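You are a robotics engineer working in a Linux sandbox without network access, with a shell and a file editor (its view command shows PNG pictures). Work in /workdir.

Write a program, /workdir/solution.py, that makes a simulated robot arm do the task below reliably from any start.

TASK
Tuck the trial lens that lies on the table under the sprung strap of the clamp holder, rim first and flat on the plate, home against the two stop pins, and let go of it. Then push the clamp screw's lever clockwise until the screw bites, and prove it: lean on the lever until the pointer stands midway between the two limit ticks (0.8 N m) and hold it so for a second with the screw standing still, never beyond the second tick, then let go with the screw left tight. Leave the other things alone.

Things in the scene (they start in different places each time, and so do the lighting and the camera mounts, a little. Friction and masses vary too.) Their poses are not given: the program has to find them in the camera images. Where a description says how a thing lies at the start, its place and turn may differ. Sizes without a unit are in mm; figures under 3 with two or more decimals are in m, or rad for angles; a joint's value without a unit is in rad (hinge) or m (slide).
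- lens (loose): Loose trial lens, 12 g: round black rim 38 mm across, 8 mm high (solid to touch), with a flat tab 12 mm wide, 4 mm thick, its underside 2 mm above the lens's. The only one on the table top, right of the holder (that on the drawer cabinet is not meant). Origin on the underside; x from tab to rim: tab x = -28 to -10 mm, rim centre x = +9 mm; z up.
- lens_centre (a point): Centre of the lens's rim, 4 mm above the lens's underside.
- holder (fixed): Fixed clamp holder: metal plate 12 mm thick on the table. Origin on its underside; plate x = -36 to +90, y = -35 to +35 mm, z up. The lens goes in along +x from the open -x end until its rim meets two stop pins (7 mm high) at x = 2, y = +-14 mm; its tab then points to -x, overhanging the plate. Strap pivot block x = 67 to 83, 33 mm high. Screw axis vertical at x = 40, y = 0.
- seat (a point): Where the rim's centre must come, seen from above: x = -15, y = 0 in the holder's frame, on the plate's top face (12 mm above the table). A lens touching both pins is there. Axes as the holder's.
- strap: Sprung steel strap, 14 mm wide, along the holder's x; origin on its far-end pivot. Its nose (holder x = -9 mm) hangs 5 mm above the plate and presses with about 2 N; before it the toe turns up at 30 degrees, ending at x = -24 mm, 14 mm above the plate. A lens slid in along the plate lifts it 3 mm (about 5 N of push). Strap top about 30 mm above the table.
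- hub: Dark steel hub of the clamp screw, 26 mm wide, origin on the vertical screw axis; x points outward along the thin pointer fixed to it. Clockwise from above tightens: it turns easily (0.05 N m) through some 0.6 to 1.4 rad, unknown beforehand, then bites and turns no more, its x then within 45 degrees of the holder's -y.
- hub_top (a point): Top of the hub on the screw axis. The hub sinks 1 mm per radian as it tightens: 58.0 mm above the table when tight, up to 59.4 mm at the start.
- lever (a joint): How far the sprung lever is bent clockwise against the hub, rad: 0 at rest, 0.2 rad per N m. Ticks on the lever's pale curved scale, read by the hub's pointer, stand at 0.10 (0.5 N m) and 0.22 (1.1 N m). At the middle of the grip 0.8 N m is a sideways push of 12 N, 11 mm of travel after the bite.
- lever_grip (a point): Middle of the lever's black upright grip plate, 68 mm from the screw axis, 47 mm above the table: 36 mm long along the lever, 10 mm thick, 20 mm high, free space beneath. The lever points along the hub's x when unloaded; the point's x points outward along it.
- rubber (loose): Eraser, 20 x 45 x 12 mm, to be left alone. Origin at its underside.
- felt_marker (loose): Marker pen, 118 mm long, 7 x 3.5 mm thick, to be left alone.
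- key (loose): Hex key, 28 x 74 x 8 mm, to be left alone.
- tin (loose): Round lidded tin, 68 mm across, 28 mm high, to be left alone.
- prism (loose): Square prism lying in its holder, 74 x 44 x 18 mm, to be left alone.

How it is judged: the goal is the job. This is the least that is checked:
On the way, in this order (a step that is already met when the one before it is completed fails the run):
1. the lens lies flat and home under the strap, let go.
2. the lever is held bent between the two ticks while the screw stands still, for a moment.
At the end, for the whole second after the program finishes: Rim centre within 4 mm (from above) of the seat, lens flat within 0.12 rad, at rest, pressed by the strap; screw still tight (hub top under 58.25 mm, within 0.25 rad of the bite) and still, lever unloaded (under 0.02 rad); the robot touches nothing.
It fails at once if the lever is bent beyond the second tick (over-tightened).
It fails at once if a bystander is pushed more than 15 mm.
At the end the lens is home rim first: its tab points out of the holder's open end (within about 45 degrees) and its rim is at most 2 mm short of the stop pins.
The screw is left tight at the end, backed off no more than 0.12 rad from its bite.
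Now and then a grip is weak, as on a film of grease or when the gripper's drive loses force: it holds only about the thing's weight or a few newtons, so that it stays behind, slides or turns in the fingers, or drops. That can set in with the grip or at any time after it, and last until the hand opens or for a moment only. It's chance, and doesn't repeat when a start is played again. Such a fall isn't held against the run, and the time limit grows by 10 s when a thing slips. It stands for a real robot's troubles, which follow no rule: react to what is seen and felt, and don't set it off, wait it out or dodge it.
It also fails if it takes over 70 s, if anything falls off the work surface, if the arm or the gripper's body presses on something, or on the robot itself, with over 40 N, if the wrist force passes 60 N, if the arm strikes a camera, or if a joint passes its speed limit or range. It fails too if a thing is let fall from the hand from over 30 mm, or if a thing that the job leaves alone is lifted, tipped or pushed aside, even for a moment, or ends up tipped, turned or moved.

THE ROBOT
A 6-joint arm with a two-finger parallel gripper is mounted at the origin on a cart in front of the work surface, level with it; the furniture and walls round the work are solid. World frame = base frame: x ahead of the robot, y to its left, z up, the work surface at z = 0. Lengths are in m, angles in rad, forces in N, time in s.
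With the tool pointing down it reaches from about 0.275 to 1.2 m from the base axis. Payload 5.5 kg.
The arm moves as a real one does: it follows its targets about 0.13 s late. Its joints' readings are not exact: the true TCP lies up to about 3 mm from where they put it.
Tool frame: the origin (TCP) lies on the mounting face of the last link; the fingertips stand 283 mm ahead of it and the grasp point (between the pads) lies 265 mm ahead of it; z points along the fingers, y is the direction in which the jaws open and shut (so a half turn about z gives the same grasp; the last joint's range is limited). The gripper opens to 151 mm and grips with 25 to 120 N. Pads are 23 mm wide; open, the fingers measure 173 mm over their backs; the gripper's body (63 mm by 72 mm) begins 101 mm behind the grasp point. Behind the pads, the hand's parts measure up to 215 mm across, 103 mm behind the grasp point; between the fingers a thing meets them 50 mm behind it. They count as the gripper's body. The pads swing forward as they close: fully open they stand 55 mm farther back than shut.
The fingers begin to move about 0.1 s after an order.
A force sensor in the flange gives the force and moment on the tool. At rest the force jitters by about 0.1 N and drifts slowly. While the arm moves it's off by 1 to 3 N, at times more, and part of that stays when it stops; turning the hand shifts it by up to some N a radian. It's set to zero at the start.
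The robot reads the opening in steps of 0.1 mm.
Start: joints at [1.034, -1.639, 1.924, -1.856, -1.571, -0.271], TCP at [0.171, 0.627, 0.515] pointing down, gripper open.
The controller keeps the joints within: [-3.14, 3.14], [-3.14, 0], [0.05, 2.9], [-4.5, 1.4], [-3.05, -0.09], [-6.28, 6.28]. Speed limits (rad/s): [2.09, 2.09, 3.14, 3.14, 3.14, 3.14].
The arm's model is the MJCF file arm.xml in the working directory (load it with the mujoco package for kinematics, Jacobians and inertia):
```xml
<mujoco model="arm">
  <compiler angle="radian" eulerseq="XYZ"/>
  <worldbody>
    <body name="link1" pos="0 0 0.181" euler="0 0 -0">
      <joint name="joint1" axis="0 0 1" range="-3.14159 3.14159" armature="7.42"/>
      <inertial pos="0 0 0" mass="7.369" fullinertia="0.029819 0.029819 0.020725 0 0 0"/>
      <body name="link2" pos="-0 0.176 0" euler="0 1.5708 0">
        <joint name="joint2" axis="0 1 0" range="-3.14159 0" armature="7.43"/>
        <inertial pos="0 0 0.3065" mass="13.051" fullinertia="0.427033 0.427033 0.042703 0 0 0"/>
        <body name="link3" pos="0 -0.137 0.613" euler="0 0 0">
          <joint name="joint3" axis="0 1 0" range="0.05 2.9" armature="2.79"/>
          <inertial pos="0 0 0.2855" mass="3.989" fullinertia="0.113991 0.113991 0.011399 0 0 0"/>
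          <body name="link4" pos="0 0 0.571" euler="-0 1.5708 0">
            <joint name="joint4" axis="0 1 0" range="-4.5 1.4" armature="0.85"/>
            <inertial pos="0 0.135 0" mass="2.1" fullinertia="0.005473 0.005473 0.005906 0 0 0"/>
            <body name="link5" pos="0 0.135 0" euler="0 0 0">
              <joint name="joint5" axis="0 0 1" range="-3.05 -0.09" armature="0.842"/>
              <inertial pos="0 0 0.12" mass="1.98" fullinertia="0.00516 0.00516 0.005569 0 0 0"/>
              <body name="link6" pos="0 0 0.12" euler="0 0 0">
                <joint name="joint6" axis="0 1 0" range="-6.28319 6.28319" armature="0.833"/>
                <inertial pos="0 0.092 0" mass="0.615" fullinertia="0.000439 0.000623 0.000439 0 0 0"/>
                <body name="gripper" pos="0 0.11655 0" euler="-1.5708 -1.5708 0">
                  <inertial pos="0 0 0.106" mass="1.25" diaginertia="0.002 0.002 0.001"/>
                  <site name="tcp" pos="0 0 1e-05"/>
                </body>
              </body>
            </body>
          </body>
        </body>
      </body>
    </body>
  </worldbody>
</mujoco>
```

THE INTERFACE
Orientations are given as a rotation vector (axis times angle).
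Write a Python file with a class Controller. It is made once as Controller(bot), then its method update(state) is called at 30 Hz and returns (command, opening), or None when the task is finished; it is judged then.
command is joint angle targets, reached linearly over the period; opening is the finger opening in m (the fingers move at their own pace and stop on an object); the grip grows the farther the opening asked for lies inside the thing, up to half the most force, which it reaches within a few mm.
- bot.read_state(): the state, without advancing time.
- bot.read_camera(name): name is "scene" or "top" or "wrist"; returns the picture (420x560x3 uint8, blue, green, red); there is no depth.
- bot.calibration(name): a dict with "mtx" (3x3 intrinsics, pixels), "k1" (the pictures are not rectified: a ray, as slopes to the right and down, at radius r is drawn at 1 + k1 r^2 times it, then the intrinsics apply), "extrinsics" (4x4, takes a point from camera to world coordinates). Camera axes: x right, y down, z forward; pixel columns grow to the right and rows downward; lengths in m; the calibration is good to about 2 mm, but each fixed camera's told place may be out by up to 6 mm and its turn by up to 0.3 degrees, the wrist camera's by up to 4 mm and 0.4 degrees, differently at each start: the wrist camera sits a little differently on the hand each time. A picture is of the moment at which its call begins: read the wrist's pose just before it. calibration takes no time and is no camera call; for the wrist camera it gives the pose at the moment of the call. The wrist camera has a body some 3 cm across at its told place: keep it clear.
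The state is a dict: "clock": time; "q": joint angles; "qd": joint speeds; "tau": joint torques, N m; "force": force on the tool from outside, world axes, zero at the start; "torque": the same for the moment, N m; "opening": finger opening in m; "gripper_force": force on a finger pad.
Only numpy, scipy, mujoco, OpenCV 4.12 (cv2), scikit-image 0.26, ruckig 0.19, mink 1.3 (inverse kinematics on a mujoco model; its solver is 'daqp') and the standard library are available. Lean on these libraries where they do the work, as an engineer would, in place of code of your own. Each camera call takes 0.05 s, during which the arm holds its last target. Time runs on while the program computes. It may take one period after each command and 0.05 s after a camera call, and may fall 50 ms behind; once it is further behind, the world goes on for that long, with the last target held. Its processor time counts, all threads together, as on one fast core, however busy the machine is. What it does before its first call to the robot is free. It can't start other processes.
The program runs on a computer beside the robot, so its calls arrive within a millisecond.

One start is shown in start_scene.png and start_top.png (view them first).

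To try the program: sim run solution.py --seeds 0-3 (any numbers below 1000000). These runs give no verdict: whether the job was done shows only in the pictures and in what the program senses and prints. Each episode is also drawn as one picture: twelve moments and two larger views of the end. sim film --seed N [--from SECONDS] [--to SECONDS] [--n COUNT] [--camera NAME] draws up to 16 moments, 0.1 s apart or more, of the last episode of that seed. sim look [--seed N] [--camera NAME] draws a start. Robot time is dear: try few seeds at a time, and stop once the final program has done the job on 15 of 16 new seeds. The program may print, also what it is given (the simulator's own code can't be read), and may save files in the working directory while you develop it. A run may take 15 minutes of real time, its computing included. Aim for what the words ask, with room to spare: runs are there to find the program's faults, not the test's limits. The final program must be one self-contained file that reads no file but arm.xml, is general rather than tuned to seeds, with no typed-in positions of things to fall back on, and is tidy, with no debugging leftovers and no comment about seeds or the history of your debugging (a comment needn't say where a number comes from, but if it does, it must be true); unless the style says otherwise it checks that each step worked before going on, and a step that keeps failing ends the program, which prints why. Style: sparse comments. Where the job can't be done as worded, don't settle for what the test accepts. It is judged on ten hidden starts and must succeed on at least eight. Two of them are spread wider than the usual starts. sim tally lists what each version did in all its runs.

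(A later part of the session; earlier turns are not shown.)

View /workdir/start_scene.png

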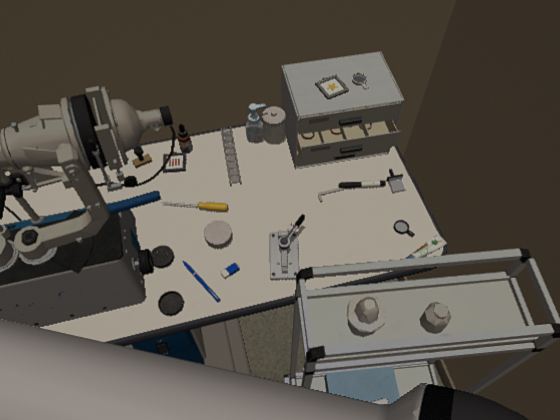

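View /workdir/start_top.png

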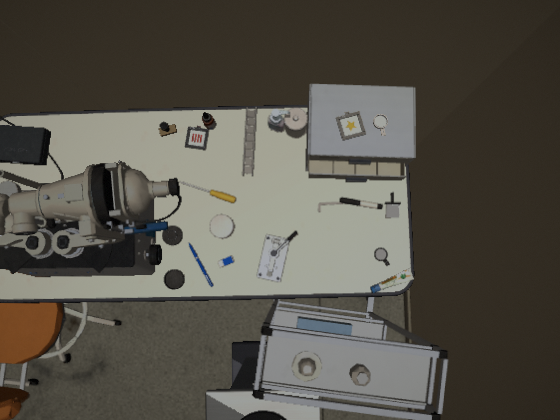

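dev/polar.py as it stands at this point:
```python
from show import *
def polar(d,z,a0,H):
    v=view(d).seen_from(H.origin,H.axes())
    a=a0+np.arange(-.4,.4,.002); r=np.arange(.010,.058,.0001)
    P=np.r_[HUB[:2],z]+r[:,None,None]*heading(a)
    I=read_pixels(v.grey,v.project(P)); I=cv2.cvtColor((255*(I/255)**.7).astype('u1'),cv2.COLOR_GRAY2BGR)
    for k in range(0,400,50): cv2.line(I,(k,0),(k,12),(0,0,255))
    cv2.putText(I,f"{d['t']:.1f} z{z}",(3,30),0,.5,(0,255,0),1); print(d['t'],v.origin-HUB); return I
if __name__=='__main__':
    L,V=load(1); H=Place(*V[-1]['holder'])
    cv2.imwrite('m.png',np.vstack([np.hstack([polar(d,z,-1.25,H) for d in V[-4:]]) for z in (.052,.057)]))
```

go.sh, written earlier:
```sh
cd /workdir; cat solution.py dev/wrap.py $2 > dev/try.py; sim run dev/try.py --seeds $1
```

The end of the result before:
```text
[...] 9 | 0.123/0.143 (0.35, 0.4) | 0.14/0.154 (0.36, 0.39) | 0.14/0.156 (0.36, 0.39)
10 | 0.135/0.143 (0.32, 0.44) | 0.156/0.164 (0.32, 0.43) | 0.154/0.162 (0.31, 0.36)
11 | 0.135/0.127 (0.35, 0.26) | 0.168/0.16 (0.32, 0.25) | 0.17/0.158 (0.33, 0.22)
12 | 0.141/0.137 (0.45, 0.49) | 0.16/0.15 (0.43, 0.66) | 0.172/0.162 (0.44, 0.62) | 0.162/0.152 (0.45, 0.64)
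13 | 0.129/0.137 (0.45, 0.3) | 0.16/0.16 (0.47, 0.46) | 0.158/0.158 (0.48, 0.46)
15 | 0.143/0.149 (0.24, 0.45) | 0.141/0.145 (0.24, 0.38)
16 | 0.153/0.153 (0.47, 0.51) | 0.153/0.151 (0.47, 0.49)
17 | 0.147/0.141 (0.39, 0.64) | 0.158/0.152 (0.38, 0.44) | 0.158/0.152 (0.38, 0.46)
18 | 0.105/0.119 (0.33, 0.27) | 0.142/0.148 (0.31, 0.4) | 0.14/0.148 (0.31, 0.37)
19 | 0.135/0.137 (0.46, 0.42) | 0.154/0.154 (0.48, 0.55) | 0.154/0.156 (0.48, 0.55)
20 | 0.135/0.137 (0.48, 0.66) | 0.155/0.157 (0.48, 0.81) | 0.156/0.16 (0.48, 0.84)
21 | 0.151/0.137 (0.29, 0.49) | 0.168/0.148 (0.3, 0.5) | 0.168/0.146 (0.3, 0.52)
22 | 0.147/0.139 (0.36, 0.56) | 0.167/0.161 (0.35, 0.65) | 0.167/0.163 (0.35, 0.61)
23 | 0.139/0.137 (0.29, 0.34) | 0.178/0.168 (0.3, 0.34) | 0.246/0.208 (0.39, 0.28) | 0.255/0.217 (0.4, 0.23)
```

```bash
cd /workdir; sim run solution.py --seeds 1004,2000-2006 | grep -v drawn
```

```text
seed 1004: ran (33.12 s)
  peaks (forces smoothed over 0.04 s; joint_speed as a share of its limit): {'wrist_N': 13.08, 'joint_speed': 0.68}
  printed:
     15.5 s: pushed with 9.3 N, +0.1 mm from the seat
     17.0 s: the rim is seen at (+0.2, +0.1) mm from the seat
     27.3 s: lever bent 0.137 rad by force, 0.139 on the scale
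     28.1 s: lever bent 0.157 rad by force, 0.161 on the scale
     29.6 s: lever bent 0.159 rad by force, 0.163 on the scale
     31.8 s: the lever rests -0.006 rad from the bite
     31.8 s: done
seed 2000: ran (37.62 s, 0.07 s of it while the program computed)
  peaks (forces smoothed over 0.04 s; joint_speed as a share of its limit): {'wrist_N': 11.94, 'joint_speed': 0.68}
  printed:
      9.1 s: the lens slipped
     21.2 s: pushed with 8.3 N, +0.2 mm from the seat
     22.7 s: the rim is seen at (-0.1, -0.0) mm from the seat
     32.6 s: lever bent 0.151 rad by force, 0.167 on the scale
     34.1 s: lever bent 0.150 rad by force, 0.170 on the scale
     36.3 s: the lever rests -0.001 rad from the bite
     36.3 s: done
seed 2001: ran (37.97 s, 0.07 s of it while the program computed)
  peaks (forces smoothed over 0.04 s; joint_speed as a share of its limit): {'wrist_N': 12.7, 'joint_speed': 0.68}
  printed:
      9.1 s: the lens slipped
     21.6 s: pushed with 7.1 N, +6.0 mm from the seat
     23.1 s: the rim is seen at (+0.1, +0.0) mm from the seat
     32.3 s: lever bent 0.162 rad by force, 0.148 on the scale
     33.0 s: lever bent 0.169 rad by force, 0.159 on the scale
     34.5 s: lever bent 0.170 rad by force, 0.162 on the scale
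     36.6 s: the lever rests +0.002 rad from the bite
     36.6 s: done
seed 2002: ran (33.05 s)
  peaks (forces smoothed over 0.04 s; joint_speed as a share of its limit): {'wrist_N': 12.4, 'joint_speed': 0.68}
  printed:
     15.6 s: pushed with 8.5 N, +0.2 mm from the seat
     17.1 s: the rim is seen at (+0.2, +0.4) mm from the seat
     27.3 s: lever bent 0.143 rad by force, 0.143 on the scale
     28.1 s: lever bent 0.154 rad by force, 0.172 on the scale
     29.6 s: lever bent 0.151 rad by force, 0.161 on the scale
     31.7 s: the lever rests +0.019 rad from the bite
     31.7 s: done
seed 2003: ran (33.37 s)
  peaks (forces smoothed over 0.04 s; joint_speed as a share of its limit): {'wrist_N': 12.22, 'joint_speed': 0.68}
  printed:
     17.1 s: pushed with 8.3 N, +1.0 mm from the seat
     18.6 s: the rim is seen at (+0.2, +0.0) mm from the seat
     27.7 s: lever bent 0.147 rad by force, 0.147 on the scale
     28.4 s: lever bent 0.157 rad by force, 0.157 on the scale
     29.9 s: lever bent 0.159 rad by force, scale unreadable
     32.0 s: the lever rests +0.013 rad from the bite
     32.0 s: done
seed 2004: ran (32.52 s)
  peaks (forces smoothed over 0.04 s; joint_speed as a share of its limit): {'wrist_N': 21.83, 'joint_speed': 0.68}
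  printed:
     15.9 s: pushed with 9.2 N, +0.4 mm from the seat
     17.4 s: the rim is seen at (+0.1, -0.2) mm from the seat
     26.8 s: lever bent 0.149 rad by force, 0.145 on the scale
     27.5 s: lever bent 0.163 rad by force, 0.157 on the scale
     29.0 s: lever bent 0.162 rad by force, 0.156 on the scale
     31.2 s: the lever rests +0.017 rad from the bite
     31.2 s: done
seed 2005: ran (32.5 s)
  peaks (forces smoothed over 0.04 s; joint_speed as a share of its limit): {'wrist_N': 12.18, 'joint_speed': 0.68}
  printed:
     15.6 s: pushed with 8.3 N, +0.5 mm from the seat
     17.1 s: the rim is seen at (+0.3, +0.1) mm from the seat
     27.5 s: lever bent 0.156 rad by force, 0.158 on the scale
     29.0 s: lever bent 0.154 rad by force, 0.158 on the scale
     31.1 s: the lever rests +0.017 rad from the bite
     31.1 s: done
seed 2006: ran (31.82 s, 0.05 s of it while the program computed)
  peaks (forces smoothed over 0.04 s; joint_speed as a share of its limit): {'wrist_N': 12.39, 'joint_speed': 0.68}
  printed:
     16.0 s: pushed with 9.3 N, +0.4 mm from the seat
     17.5 s: the rim is seen at (+0.1, -0.0) mm from the seat
     26.8 s: lever bent 0.144 rad by force, 0.162 on the scale
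     28.3 s: lever bent 0.144 rad by force, 0.164 on the scale
     30.5 s: the lever rests -0.001 rad from the bite
     30.5 s: done
8 run
```

```bash
cd /workdir; sim run solution.py --seeds 2007-2015 | grep -v drawn; ls pics/*2004*; cp pics/film_*_2004.png dev/f.png; sim tally | tail -5
```

View /workdir/dev/f.png

```text
seed 2007: ran (32.74 s, 0.06 s of it while the program computed)
  peaks (forces smoothed over 0.04 s; joint_speed as a share of its limit): {'wrist_N': 12.3, 'joint_speed': 0.68}
  printed:
     15.6 s: pushed with 8.2 N, +0.7 mm from the seat
     17.1 s: the rim is seen at (+0.2, -0.1) mm from the seat
     26.9 s: lever bent 0.154 rad by force, 0.142 on the scale
     27.8 s: lever bent 0.163 rad by force, 0.165 on the scale
     29.2 s: lever bent 0.163 rad by force, 0.165 on the scale
     31.4 s: the lever rests +0.013 rad from the bite
     31.4 s: done
seed 2008: ran (32.47 s, 0.06 s of it while the program computed)
  peaks (forces smoothed over 0.04 s; joint_speed as a share of its limit): {'wrist_N': 11.44, 'joint_speed': 0.68}
  printed:
     15.6 s: pushed with 8.6 N, +0.2 mm from the seat
     17.1 s: the rim is seen at (-0.2, -0.0) mm from the seat
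     26.7 s: lever bent 0.148 rad by force, 0.140 on the scale
     27.5 s: lever bent 0.156 rad by force, 0.160 on the scale
     29.0 s: lever bent 0.156 rad by force, 0.164 on the scale
     31.1 s: the lever rests +0.008 rad from the bite
     31.1 s: done
seed 2009: ran (33.28 s)
  peaks (forces smoothed over 0.04 s; joint_speed as a share of its limit): {'wrist_N': 13.89, 'joint_speed': 0.68}
  printed:
     15.9 s: pushed with 8.3 N, +0.3 mm from the seat
     17.4 s: the rim is seen at (+0.3, -0.1) mm from the seat
     27.5 s: lever bent 0.147 rad by force, 0.143 on the scale
     28.3 s: lever bent 0.156 rad by force, 0.162 on the scale
     29.8 s: lever bent 0.158 rad by force, 0.162 on the scale
     31.9 s: the lever rests +0.016 rad from the bite
     31.9 s: done
seed 2010: ran (32.66 s, 0.06 s of it while the program computed)
  peaks (forces smoothed over 0.04 s; joint_speed as a share of its limit): {'wrist_N': 10.98, 'joint_speed': 0.68}
  printed:
     16.0 s: pushed with 8.8 N, +0.7 mm from the seat
     17.5 s: the rim is seen at (+0.1, +0.0) mm from the seat
     27.7 s: lever bent 0.146 rad by force, 0.152 on the scale
     29.1 s: lever bent 0.145 rad by force, 0.151 on the scale
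     31.3 s: the lever rests -0.000 rad from the bite
     31.3 s: done
seed 2011: ran (33.83 s, 0.05 s of it while the program computed)
  peaks (forces smoothed over 0.04 s; joint_speed as a share of its limit): {'wrist_N': 12.51, 'joint_speed': 0.68}
  printed:
     16.1 s: pushed with 8.2 N, +0.5 mm from the seat
     17.6 s: the rim is seen at (+0.3, +0.3) mm from the seat
     28.1 s: lever bent 0.149 rad by force, 0.151 on the scale
     28.9 s: lever bent 0.156 rad by force, 0.158 on the scale
     30.3 s: lever bent 0.155 rad by force, 0.157 on the scale
     32.5 s: the lever rests +0.008 rad from the bite
     32.5 s: done
seed 2012: ran (32.13 s)
  peaks (forces smoothed over 0.04 s; joint_speed as a share of its limit): {'wrist_N': 11.62, 'joint_speed': 0.68}
  printed:
     15.3 s: pushed with 8.4 N, +0.2 mm from the seat
     16.8 s: the rim is seen at (+0.0, -0.2) mm from the seat
     27.1 s: lever bent 0.151 rad by force, 0.155 on the scale
     28.6 s: lever bent 0.151 rad by force, 0.157 on the scale
     30.8 s: the lever rests +0.004 rad from the bite
     30.8 s: done
seed 2013: ran (37.52 s)
  peaks (forces smoothed over 0.04 s; joint_speed as a share of its limit): {'wrist_N': 11.49, 'joint_speed': 0.68}
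  printed:
      9.2 s: the lens slipped
     21.1 s: pushed with 8.5 N, +0.6 mm from the seat
     22.6 s: the rim is seen at (+0.1, -0.0) mm from the seat
     32.5 s: lever bent 0.146 rad by force, 0.152 on the scale
     34.0 s: lever bent 0.146 rad by force, 0.154 on the scale
     36.2 s: the lever rests +0.004 rad from the bite
     36.2 s: done
seed 2014: ran (32.63 s)
  peaks (forces smoothed over 0.04 s; joint_speed as a share of its limit): {'wrist_N': 12.63, 'joint_speed': 0.68}
  printed:
     15.8 s: pushed with 8.3 N, +1.0 mm from the seat
     17.3 s: the rim is seen at (+0.1, +0.0) mm from the seat
     27.6 s: lever bent 0.154 rad by force, scale unreadable
     29.1 s: lever bent 0.153 rad by force, scale unreadable
     31.3 s: the lever rests +0.003 rad from the bite
     31.3 s: done
seed 2015: ran (32.75 s)
  peaks (forces smoothed over 0.04 s; joint_speed as a share of its limit): {'wrist_N': 12.45, 'joint_speed': 0.68}
  printed:
     15.4 s: pushed with 8.8 N, +0.3 mm from the seat
     16.9 s: the rim is seen at (+0.2, -0.0) mm from the seat
     26.9 s: lever bent 0.144 rad by force, 0.142 on the scale
     27.8 s: lever bent 0.161 rad by force, 0.165 on the scale
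     29.2 s: lever bent 0.162 rad by force, 0.166 on the scale
     31.4 s: the lever rests +0.014 rad from the bite
     31.4 s: done
9 run
pics/film_42_2004.png
version 14, dev/try.py: 1 runs, on seeds 9; peak wrist force 11 N, highest fall 2 mm, largest shift of a thing to be left alone 0 mm
version 15, dev/try.py: 1 runs, on seeds 23; peak wrist force 12 N, highest fall 0 mm, largest shift of a thing to be left alone 0 mm
version 16, solution.py: 8 runs, on seeds 1000-1007; peak wrist force 16 N, highest fall 0 mm, largest shift of a thing to be left alone 0 mm
version 17, dev/try.py: 1 runs, on seeds 1004; peak wrist force 16 N, highest fall 0 mm, largest shift of a thing to be left alone 0 mm
version 18, solution.py as it stands: 17 runs, on seeds 1004,2000-2015; peak wrist force 22 N, highest fall 1 mm, largest shift of a thing to be left alone 0 mm
```

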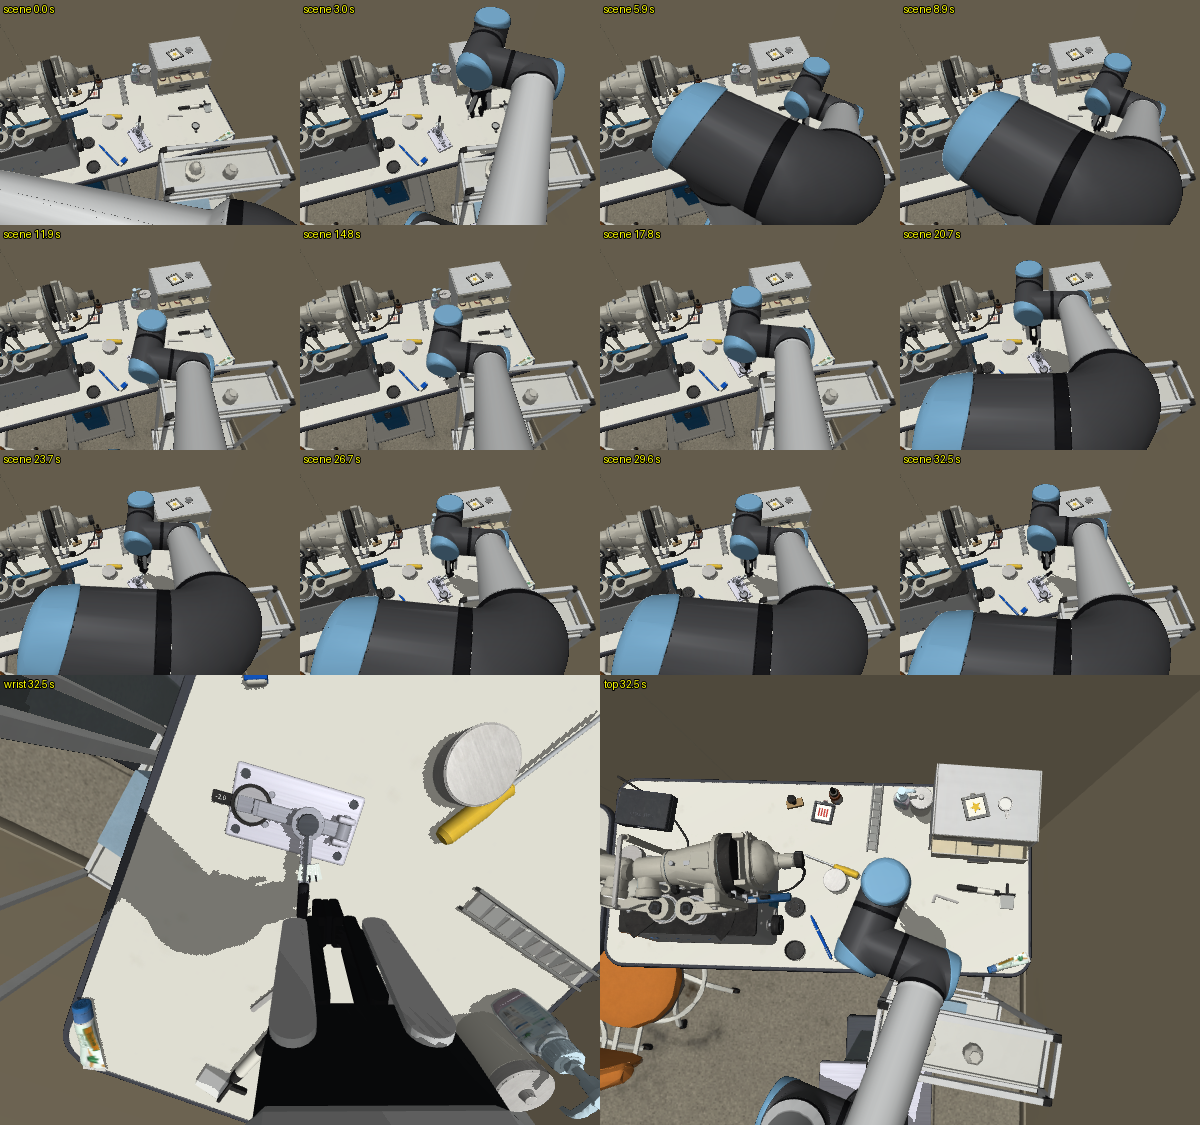

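```bash
cd /workdir; python -c "
import cv2,glob,numpy as np
I=[cv2.imread(glob.glob(f'pics/film_*_{s}.png')[0])[720:980,170:450] for s in range(2000,2016)]
cv2.imwrite('dev/f.png',cv2.resize(np.vstack([np.hstack(I[i*4:i*4+4]) for i in range(4)]),None,fx=1.4,fy=1.4,interpolation=cv2.INTER_CUBIC))"
bash dev/go.sh 2004 | grep -E "peaks|bent|log|holder"; bash dev/go.sh 2014 | grep -E "peaks|bent|log"; cd dev; python -c "
from polar import *
L,V=load(24); F=np.array([st['force'] for p,a,o,st in L]); d=np.linalg.norm(F[3:]-F[:-3],axis=1)
for i in sorted(np.argsort(-d)[:14]+3): print(round(L[i][3]['clock'],2),L[i][1],F[i].round(1))
L,V=load(25); H=Place(*V[-1]['holder']); a=V[-2]['pose'][3]-H.yaw+np.pi+.1
W=[d for d in V if d['op']<.001]
cv2.imwrite('m.png',np.hstack([polar(d,.055,a,H) for d in W]))
"
```

View /workdir/dev/f.png

View /workdir/dev/m.png

```text
  peaks (forces smoothed over 0.04 s; joint_speed as a share of its limit): {'wrist_N': 13.23, 'joint_speed': 0.68}
     11.4 s:   holder [ 0.5186  0.0079 -0.0015] 0.258 d [ 2.2  1.2 -0. ] off [4.  2.6 0. ]
     17.4 s:   holder [ 0.519   0.0072 -0.0015] 0.259 d [ 0.3 -0.7  0. ] off [4.  2.6 0. ]
     26.7 s: lever bent 0.146 rad by force, 0.144 on the scale
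     27.5 s: lever bent 0.161 rad by force, 0.155 on the scale
     29.0 s: lever bent 0.160 rad by force, 0.156 on the scale
    log 24 3147
  peaks (forces smoothed over 0.04 s; joint_speed as a share of its limit): {'wrist_N': 12.63, 'joint_speed': 0.68}
     27.6 s: lever bent 0.154 rad by force, scale unreadable
     29.1 s: lever bent 0.153 rad by force, scale unreadable
    log 25 3169
0.73 [0.2324 0.4814 0.2541 0.9923 0.0001] [0.1 0.1 0.4]
3.87 [ 0.5075 -0.2109  0.1305 -0.1939 -0.0001] [-0.8 -3.9 -2.2]
7.68 [ 0.5116 -0.2599 -0.0027 -0.3007 -0.    ] [-3.2 -0.5  6.9]
7.72 [ 0.5116 -0.26   -0.0027 -0.3006  0.    ] [-5.2  0.7 10.7]
7.75 [ 0.5116 -0.26   -0.0027 -0.3007 -0.    ] [-4.4  0.7  8.9]
7.78 [ 0.5116 -0.26   -0.0026 -0.3006 -0.    ] [-2.1 -0.5  3.1]
7.82 [ 0.5116 -0.2599 -0.0025 -0.3006  0.    ] [-1.  -2.1 -0.5]
7.85 [ 0.5115 -0.2599 -0.0023 -0.3006  0.0001] [-0.6 -2.2 -0.4]
7.88 [ 0.5115 -0.2599 -0.0019 -0.3007  0.0001] [-0.9 -2.4 -0.2]
8.15 [ 0.5116 -0.26   -0.0006 -0.3006 -0.0001] [-1.8 -1.7  3.1]
16.02 [ 0.4739 -0.004   0.0118  0.258   0.0012] [-4.8 -3.3  4. ]
16.22 [ 0.4738 -0.004   0.0118  0.258   0.0013] [-0.3 -0.8 -1. ]
16.25 [ 0.4738 -0.0039  0.0118  0.258   0.001 ] [-0.3 -1.5 -0.4]
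16.28 [ 0.4739 -0.0039  0.0118  0.258   0.0009] [-0.5 -1.5 -0.5]
27.65 [-0.0151  0.0217  0.2115]
29.1 [-0.0151  0.0217  0.2115]
31.2833 [-0.0204  0.0166  0.246 ]
```

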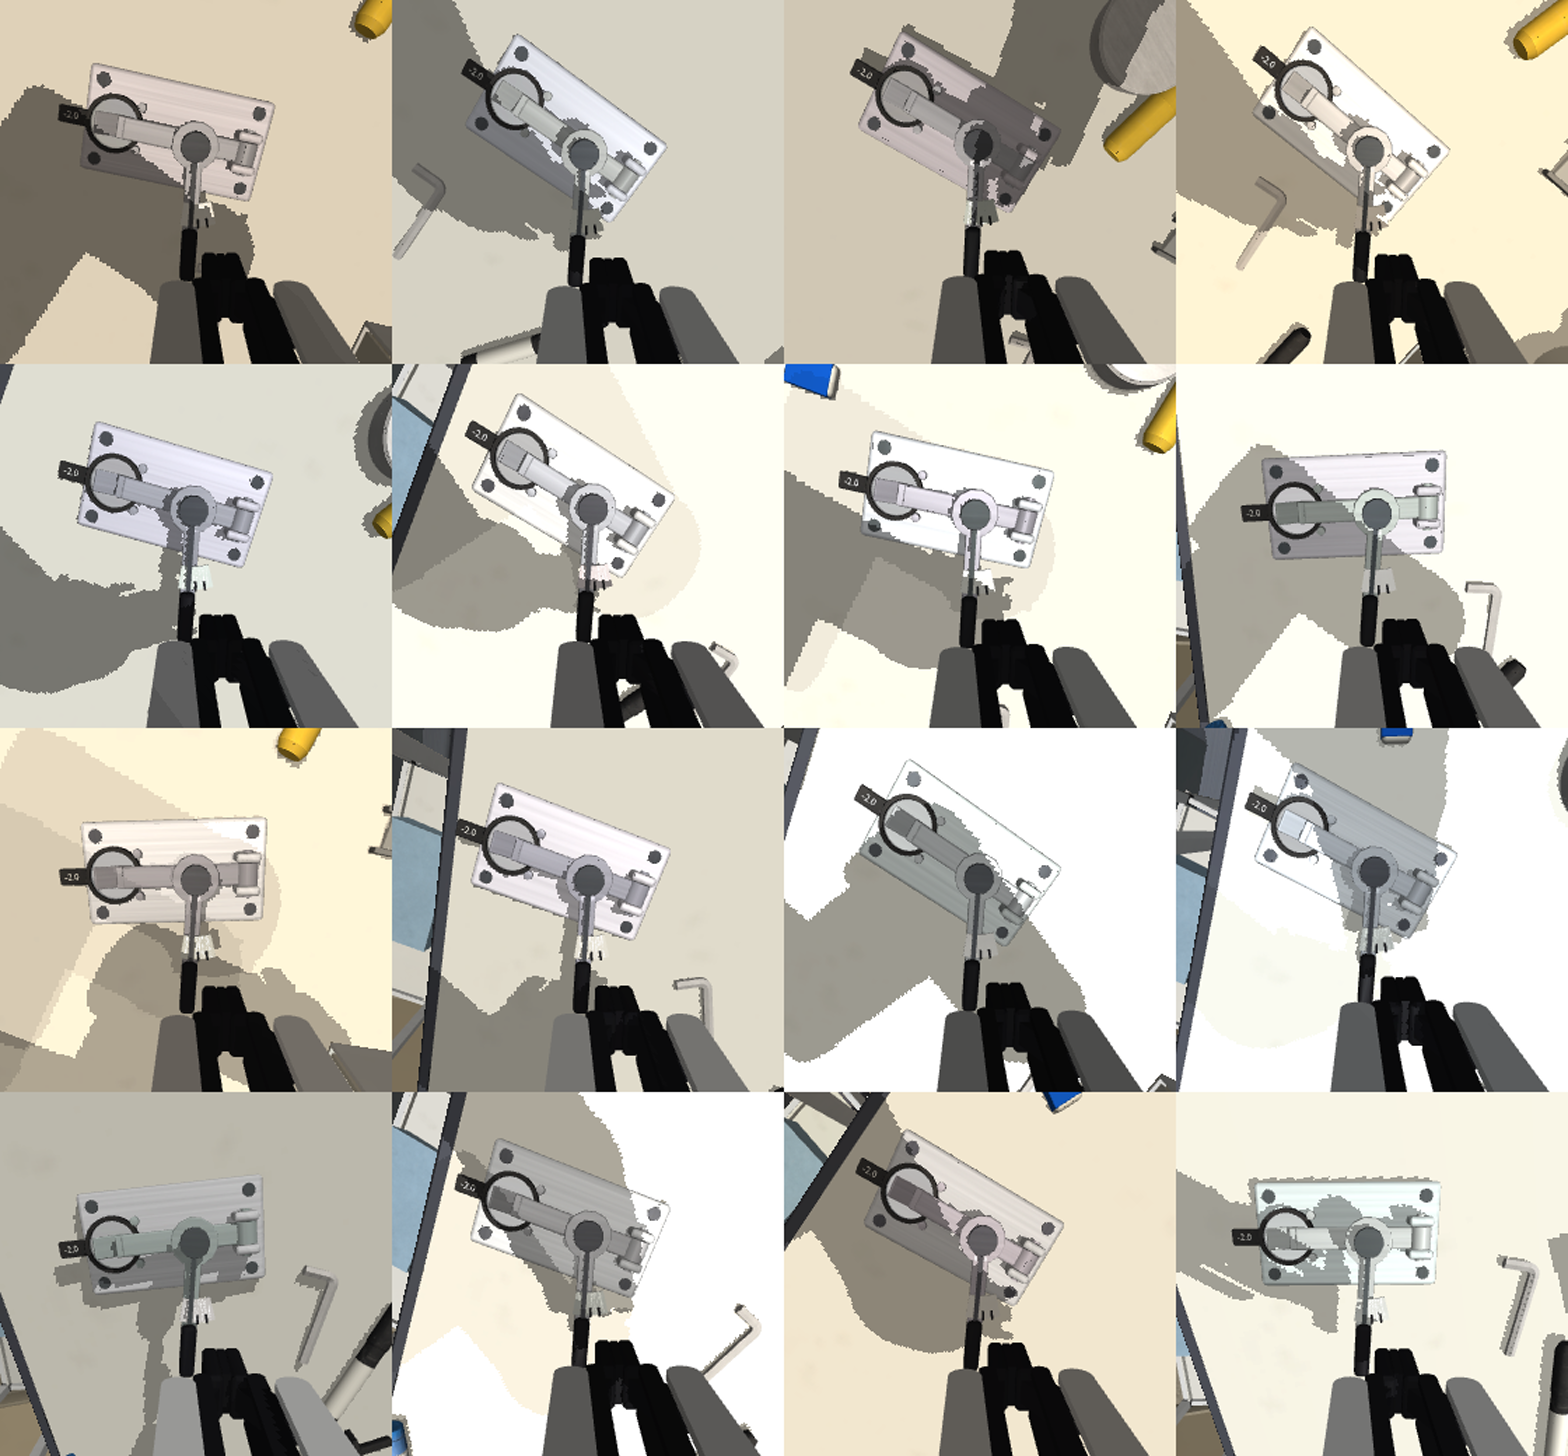

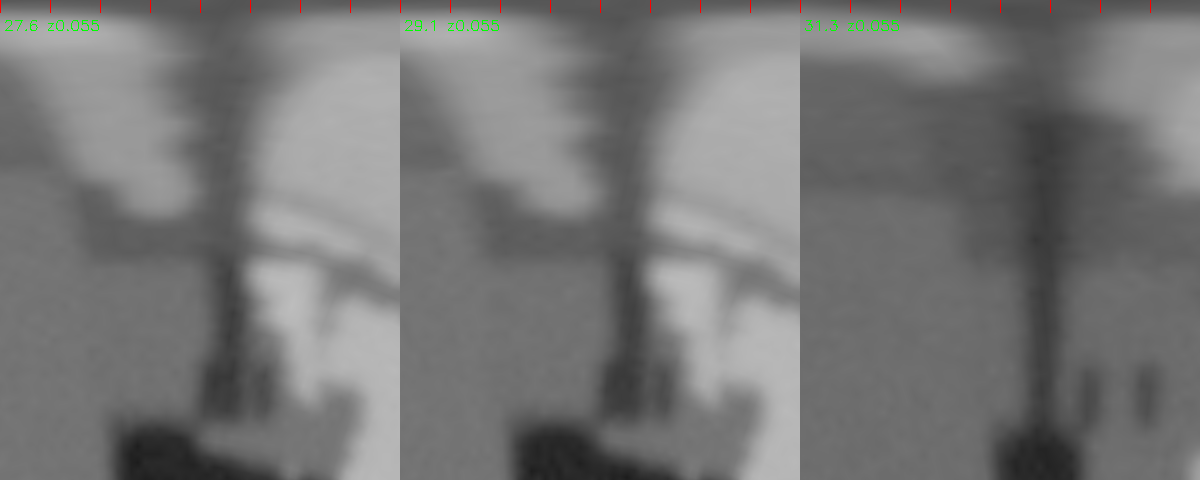

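```bash
cd /workdir; sim tally | cut -c1-200; python -c "import ast;ast.parse(open('solution.py').read());print('parses')"; grep -nEi "seed|debug|pickle|open\(|dev/|todo" solution.py; grep -n "#" solution.py; wc -l solution.py
```

```text
versions 1-7: 13 runs
version 8, dev/try.py: 1 runs, on seeds 2; peak wrist force 21 N, highest fall 8 mm, largest shift of a thing to be left alone 0 mm
version 9, dev/try.py: 1 runs, on seeds 3; peak wrist force 11 N, highest fall 1 mm, largest shift of a thing to be left alone 0 mm
version 10, dev/try.py: 1 runs, on seeds 5; peak wrist force 24 N, highest fall 2 mm, largest shift of a thing to be left alone 0 mm
version 11, dev/try.py: 4 runs, on seeds 1,20,24,28; peak wrist force 13 N, highest fall 0 mm, largest shift of a thing to be left alone 0 mm
version 12, dev/try.py: 2 runs, on seeds 1,5; peak wrist force 13 N, highest fall 0 mm, largest shift of a thing to be left alone 0 mm
version 13, dev/try.py: 1 runs, on seeds 6; peak wrist force 16 N, highest fall 2 mm, largest shift of a thing to be left alone 0 mm
version 14, dev/try.py: 1 runs, on seeds 9; peak wrist force 11 N, highest fall 2 mm, largest shift of a thing to be left alone 0 mm
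version 15, dev/try.py: 1 runs, on seeds 23; peak wrist force 12 N, highest fall 0 mm, largest shift of a thing to be left alone 0 mm
version 16, solution.py: 8 runs, on seeds 1000-1007; peak wrist force 16 N, highest fall 0 mm, largest shift of a thing to be left alone 0 mm
version 17, dev/try.py: 1 runs, on seeds 1004; peak wrist force 16 N, highest fall 0 mm, largest shift of a thing to be left alone 0 mm
version 18, solution.py as it stands: 17 runs, on seeds 1004,2000-2015; peak wrist force 22 N, highest fall 1 mm, largest shift of a thing to be left alone 0 mm
version 19, dev/try.py: 2 runs, on seeds 2004,2014; peak wrist force 13 N, highest fall 0 mm, largest shift of a thing to be left alone 0 mm
parses
16:# Hand. A pose is (x, y, z, yaw, pitch) of the point between the shut fingertips.
20:OPEN_RISE, GRIP_RISE = 0.0012, 0.0003  # how far the fingertips stand back at these openings
24:# Cell.
29:TROLLEY_X = 0.368  # low down, the hand stays ahead of this
30:DRAWER_X, DRAWER_Y = 0.727, -0.125  # and out of the open drawer, beyond and right of this
32:# Lens, from the centre of its rim.
36:# Holder, in its own frame.
43:# Lever.
48:FINGER_GIVE = 0.026  # the angle by which the loaded lever trails the hand
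307:    # The pointer and its shadow cross both bands, the ticks only the outer one.
375:    # Motion and sensing
456:    # The lens
699:    # The screw
808 solution.py
```

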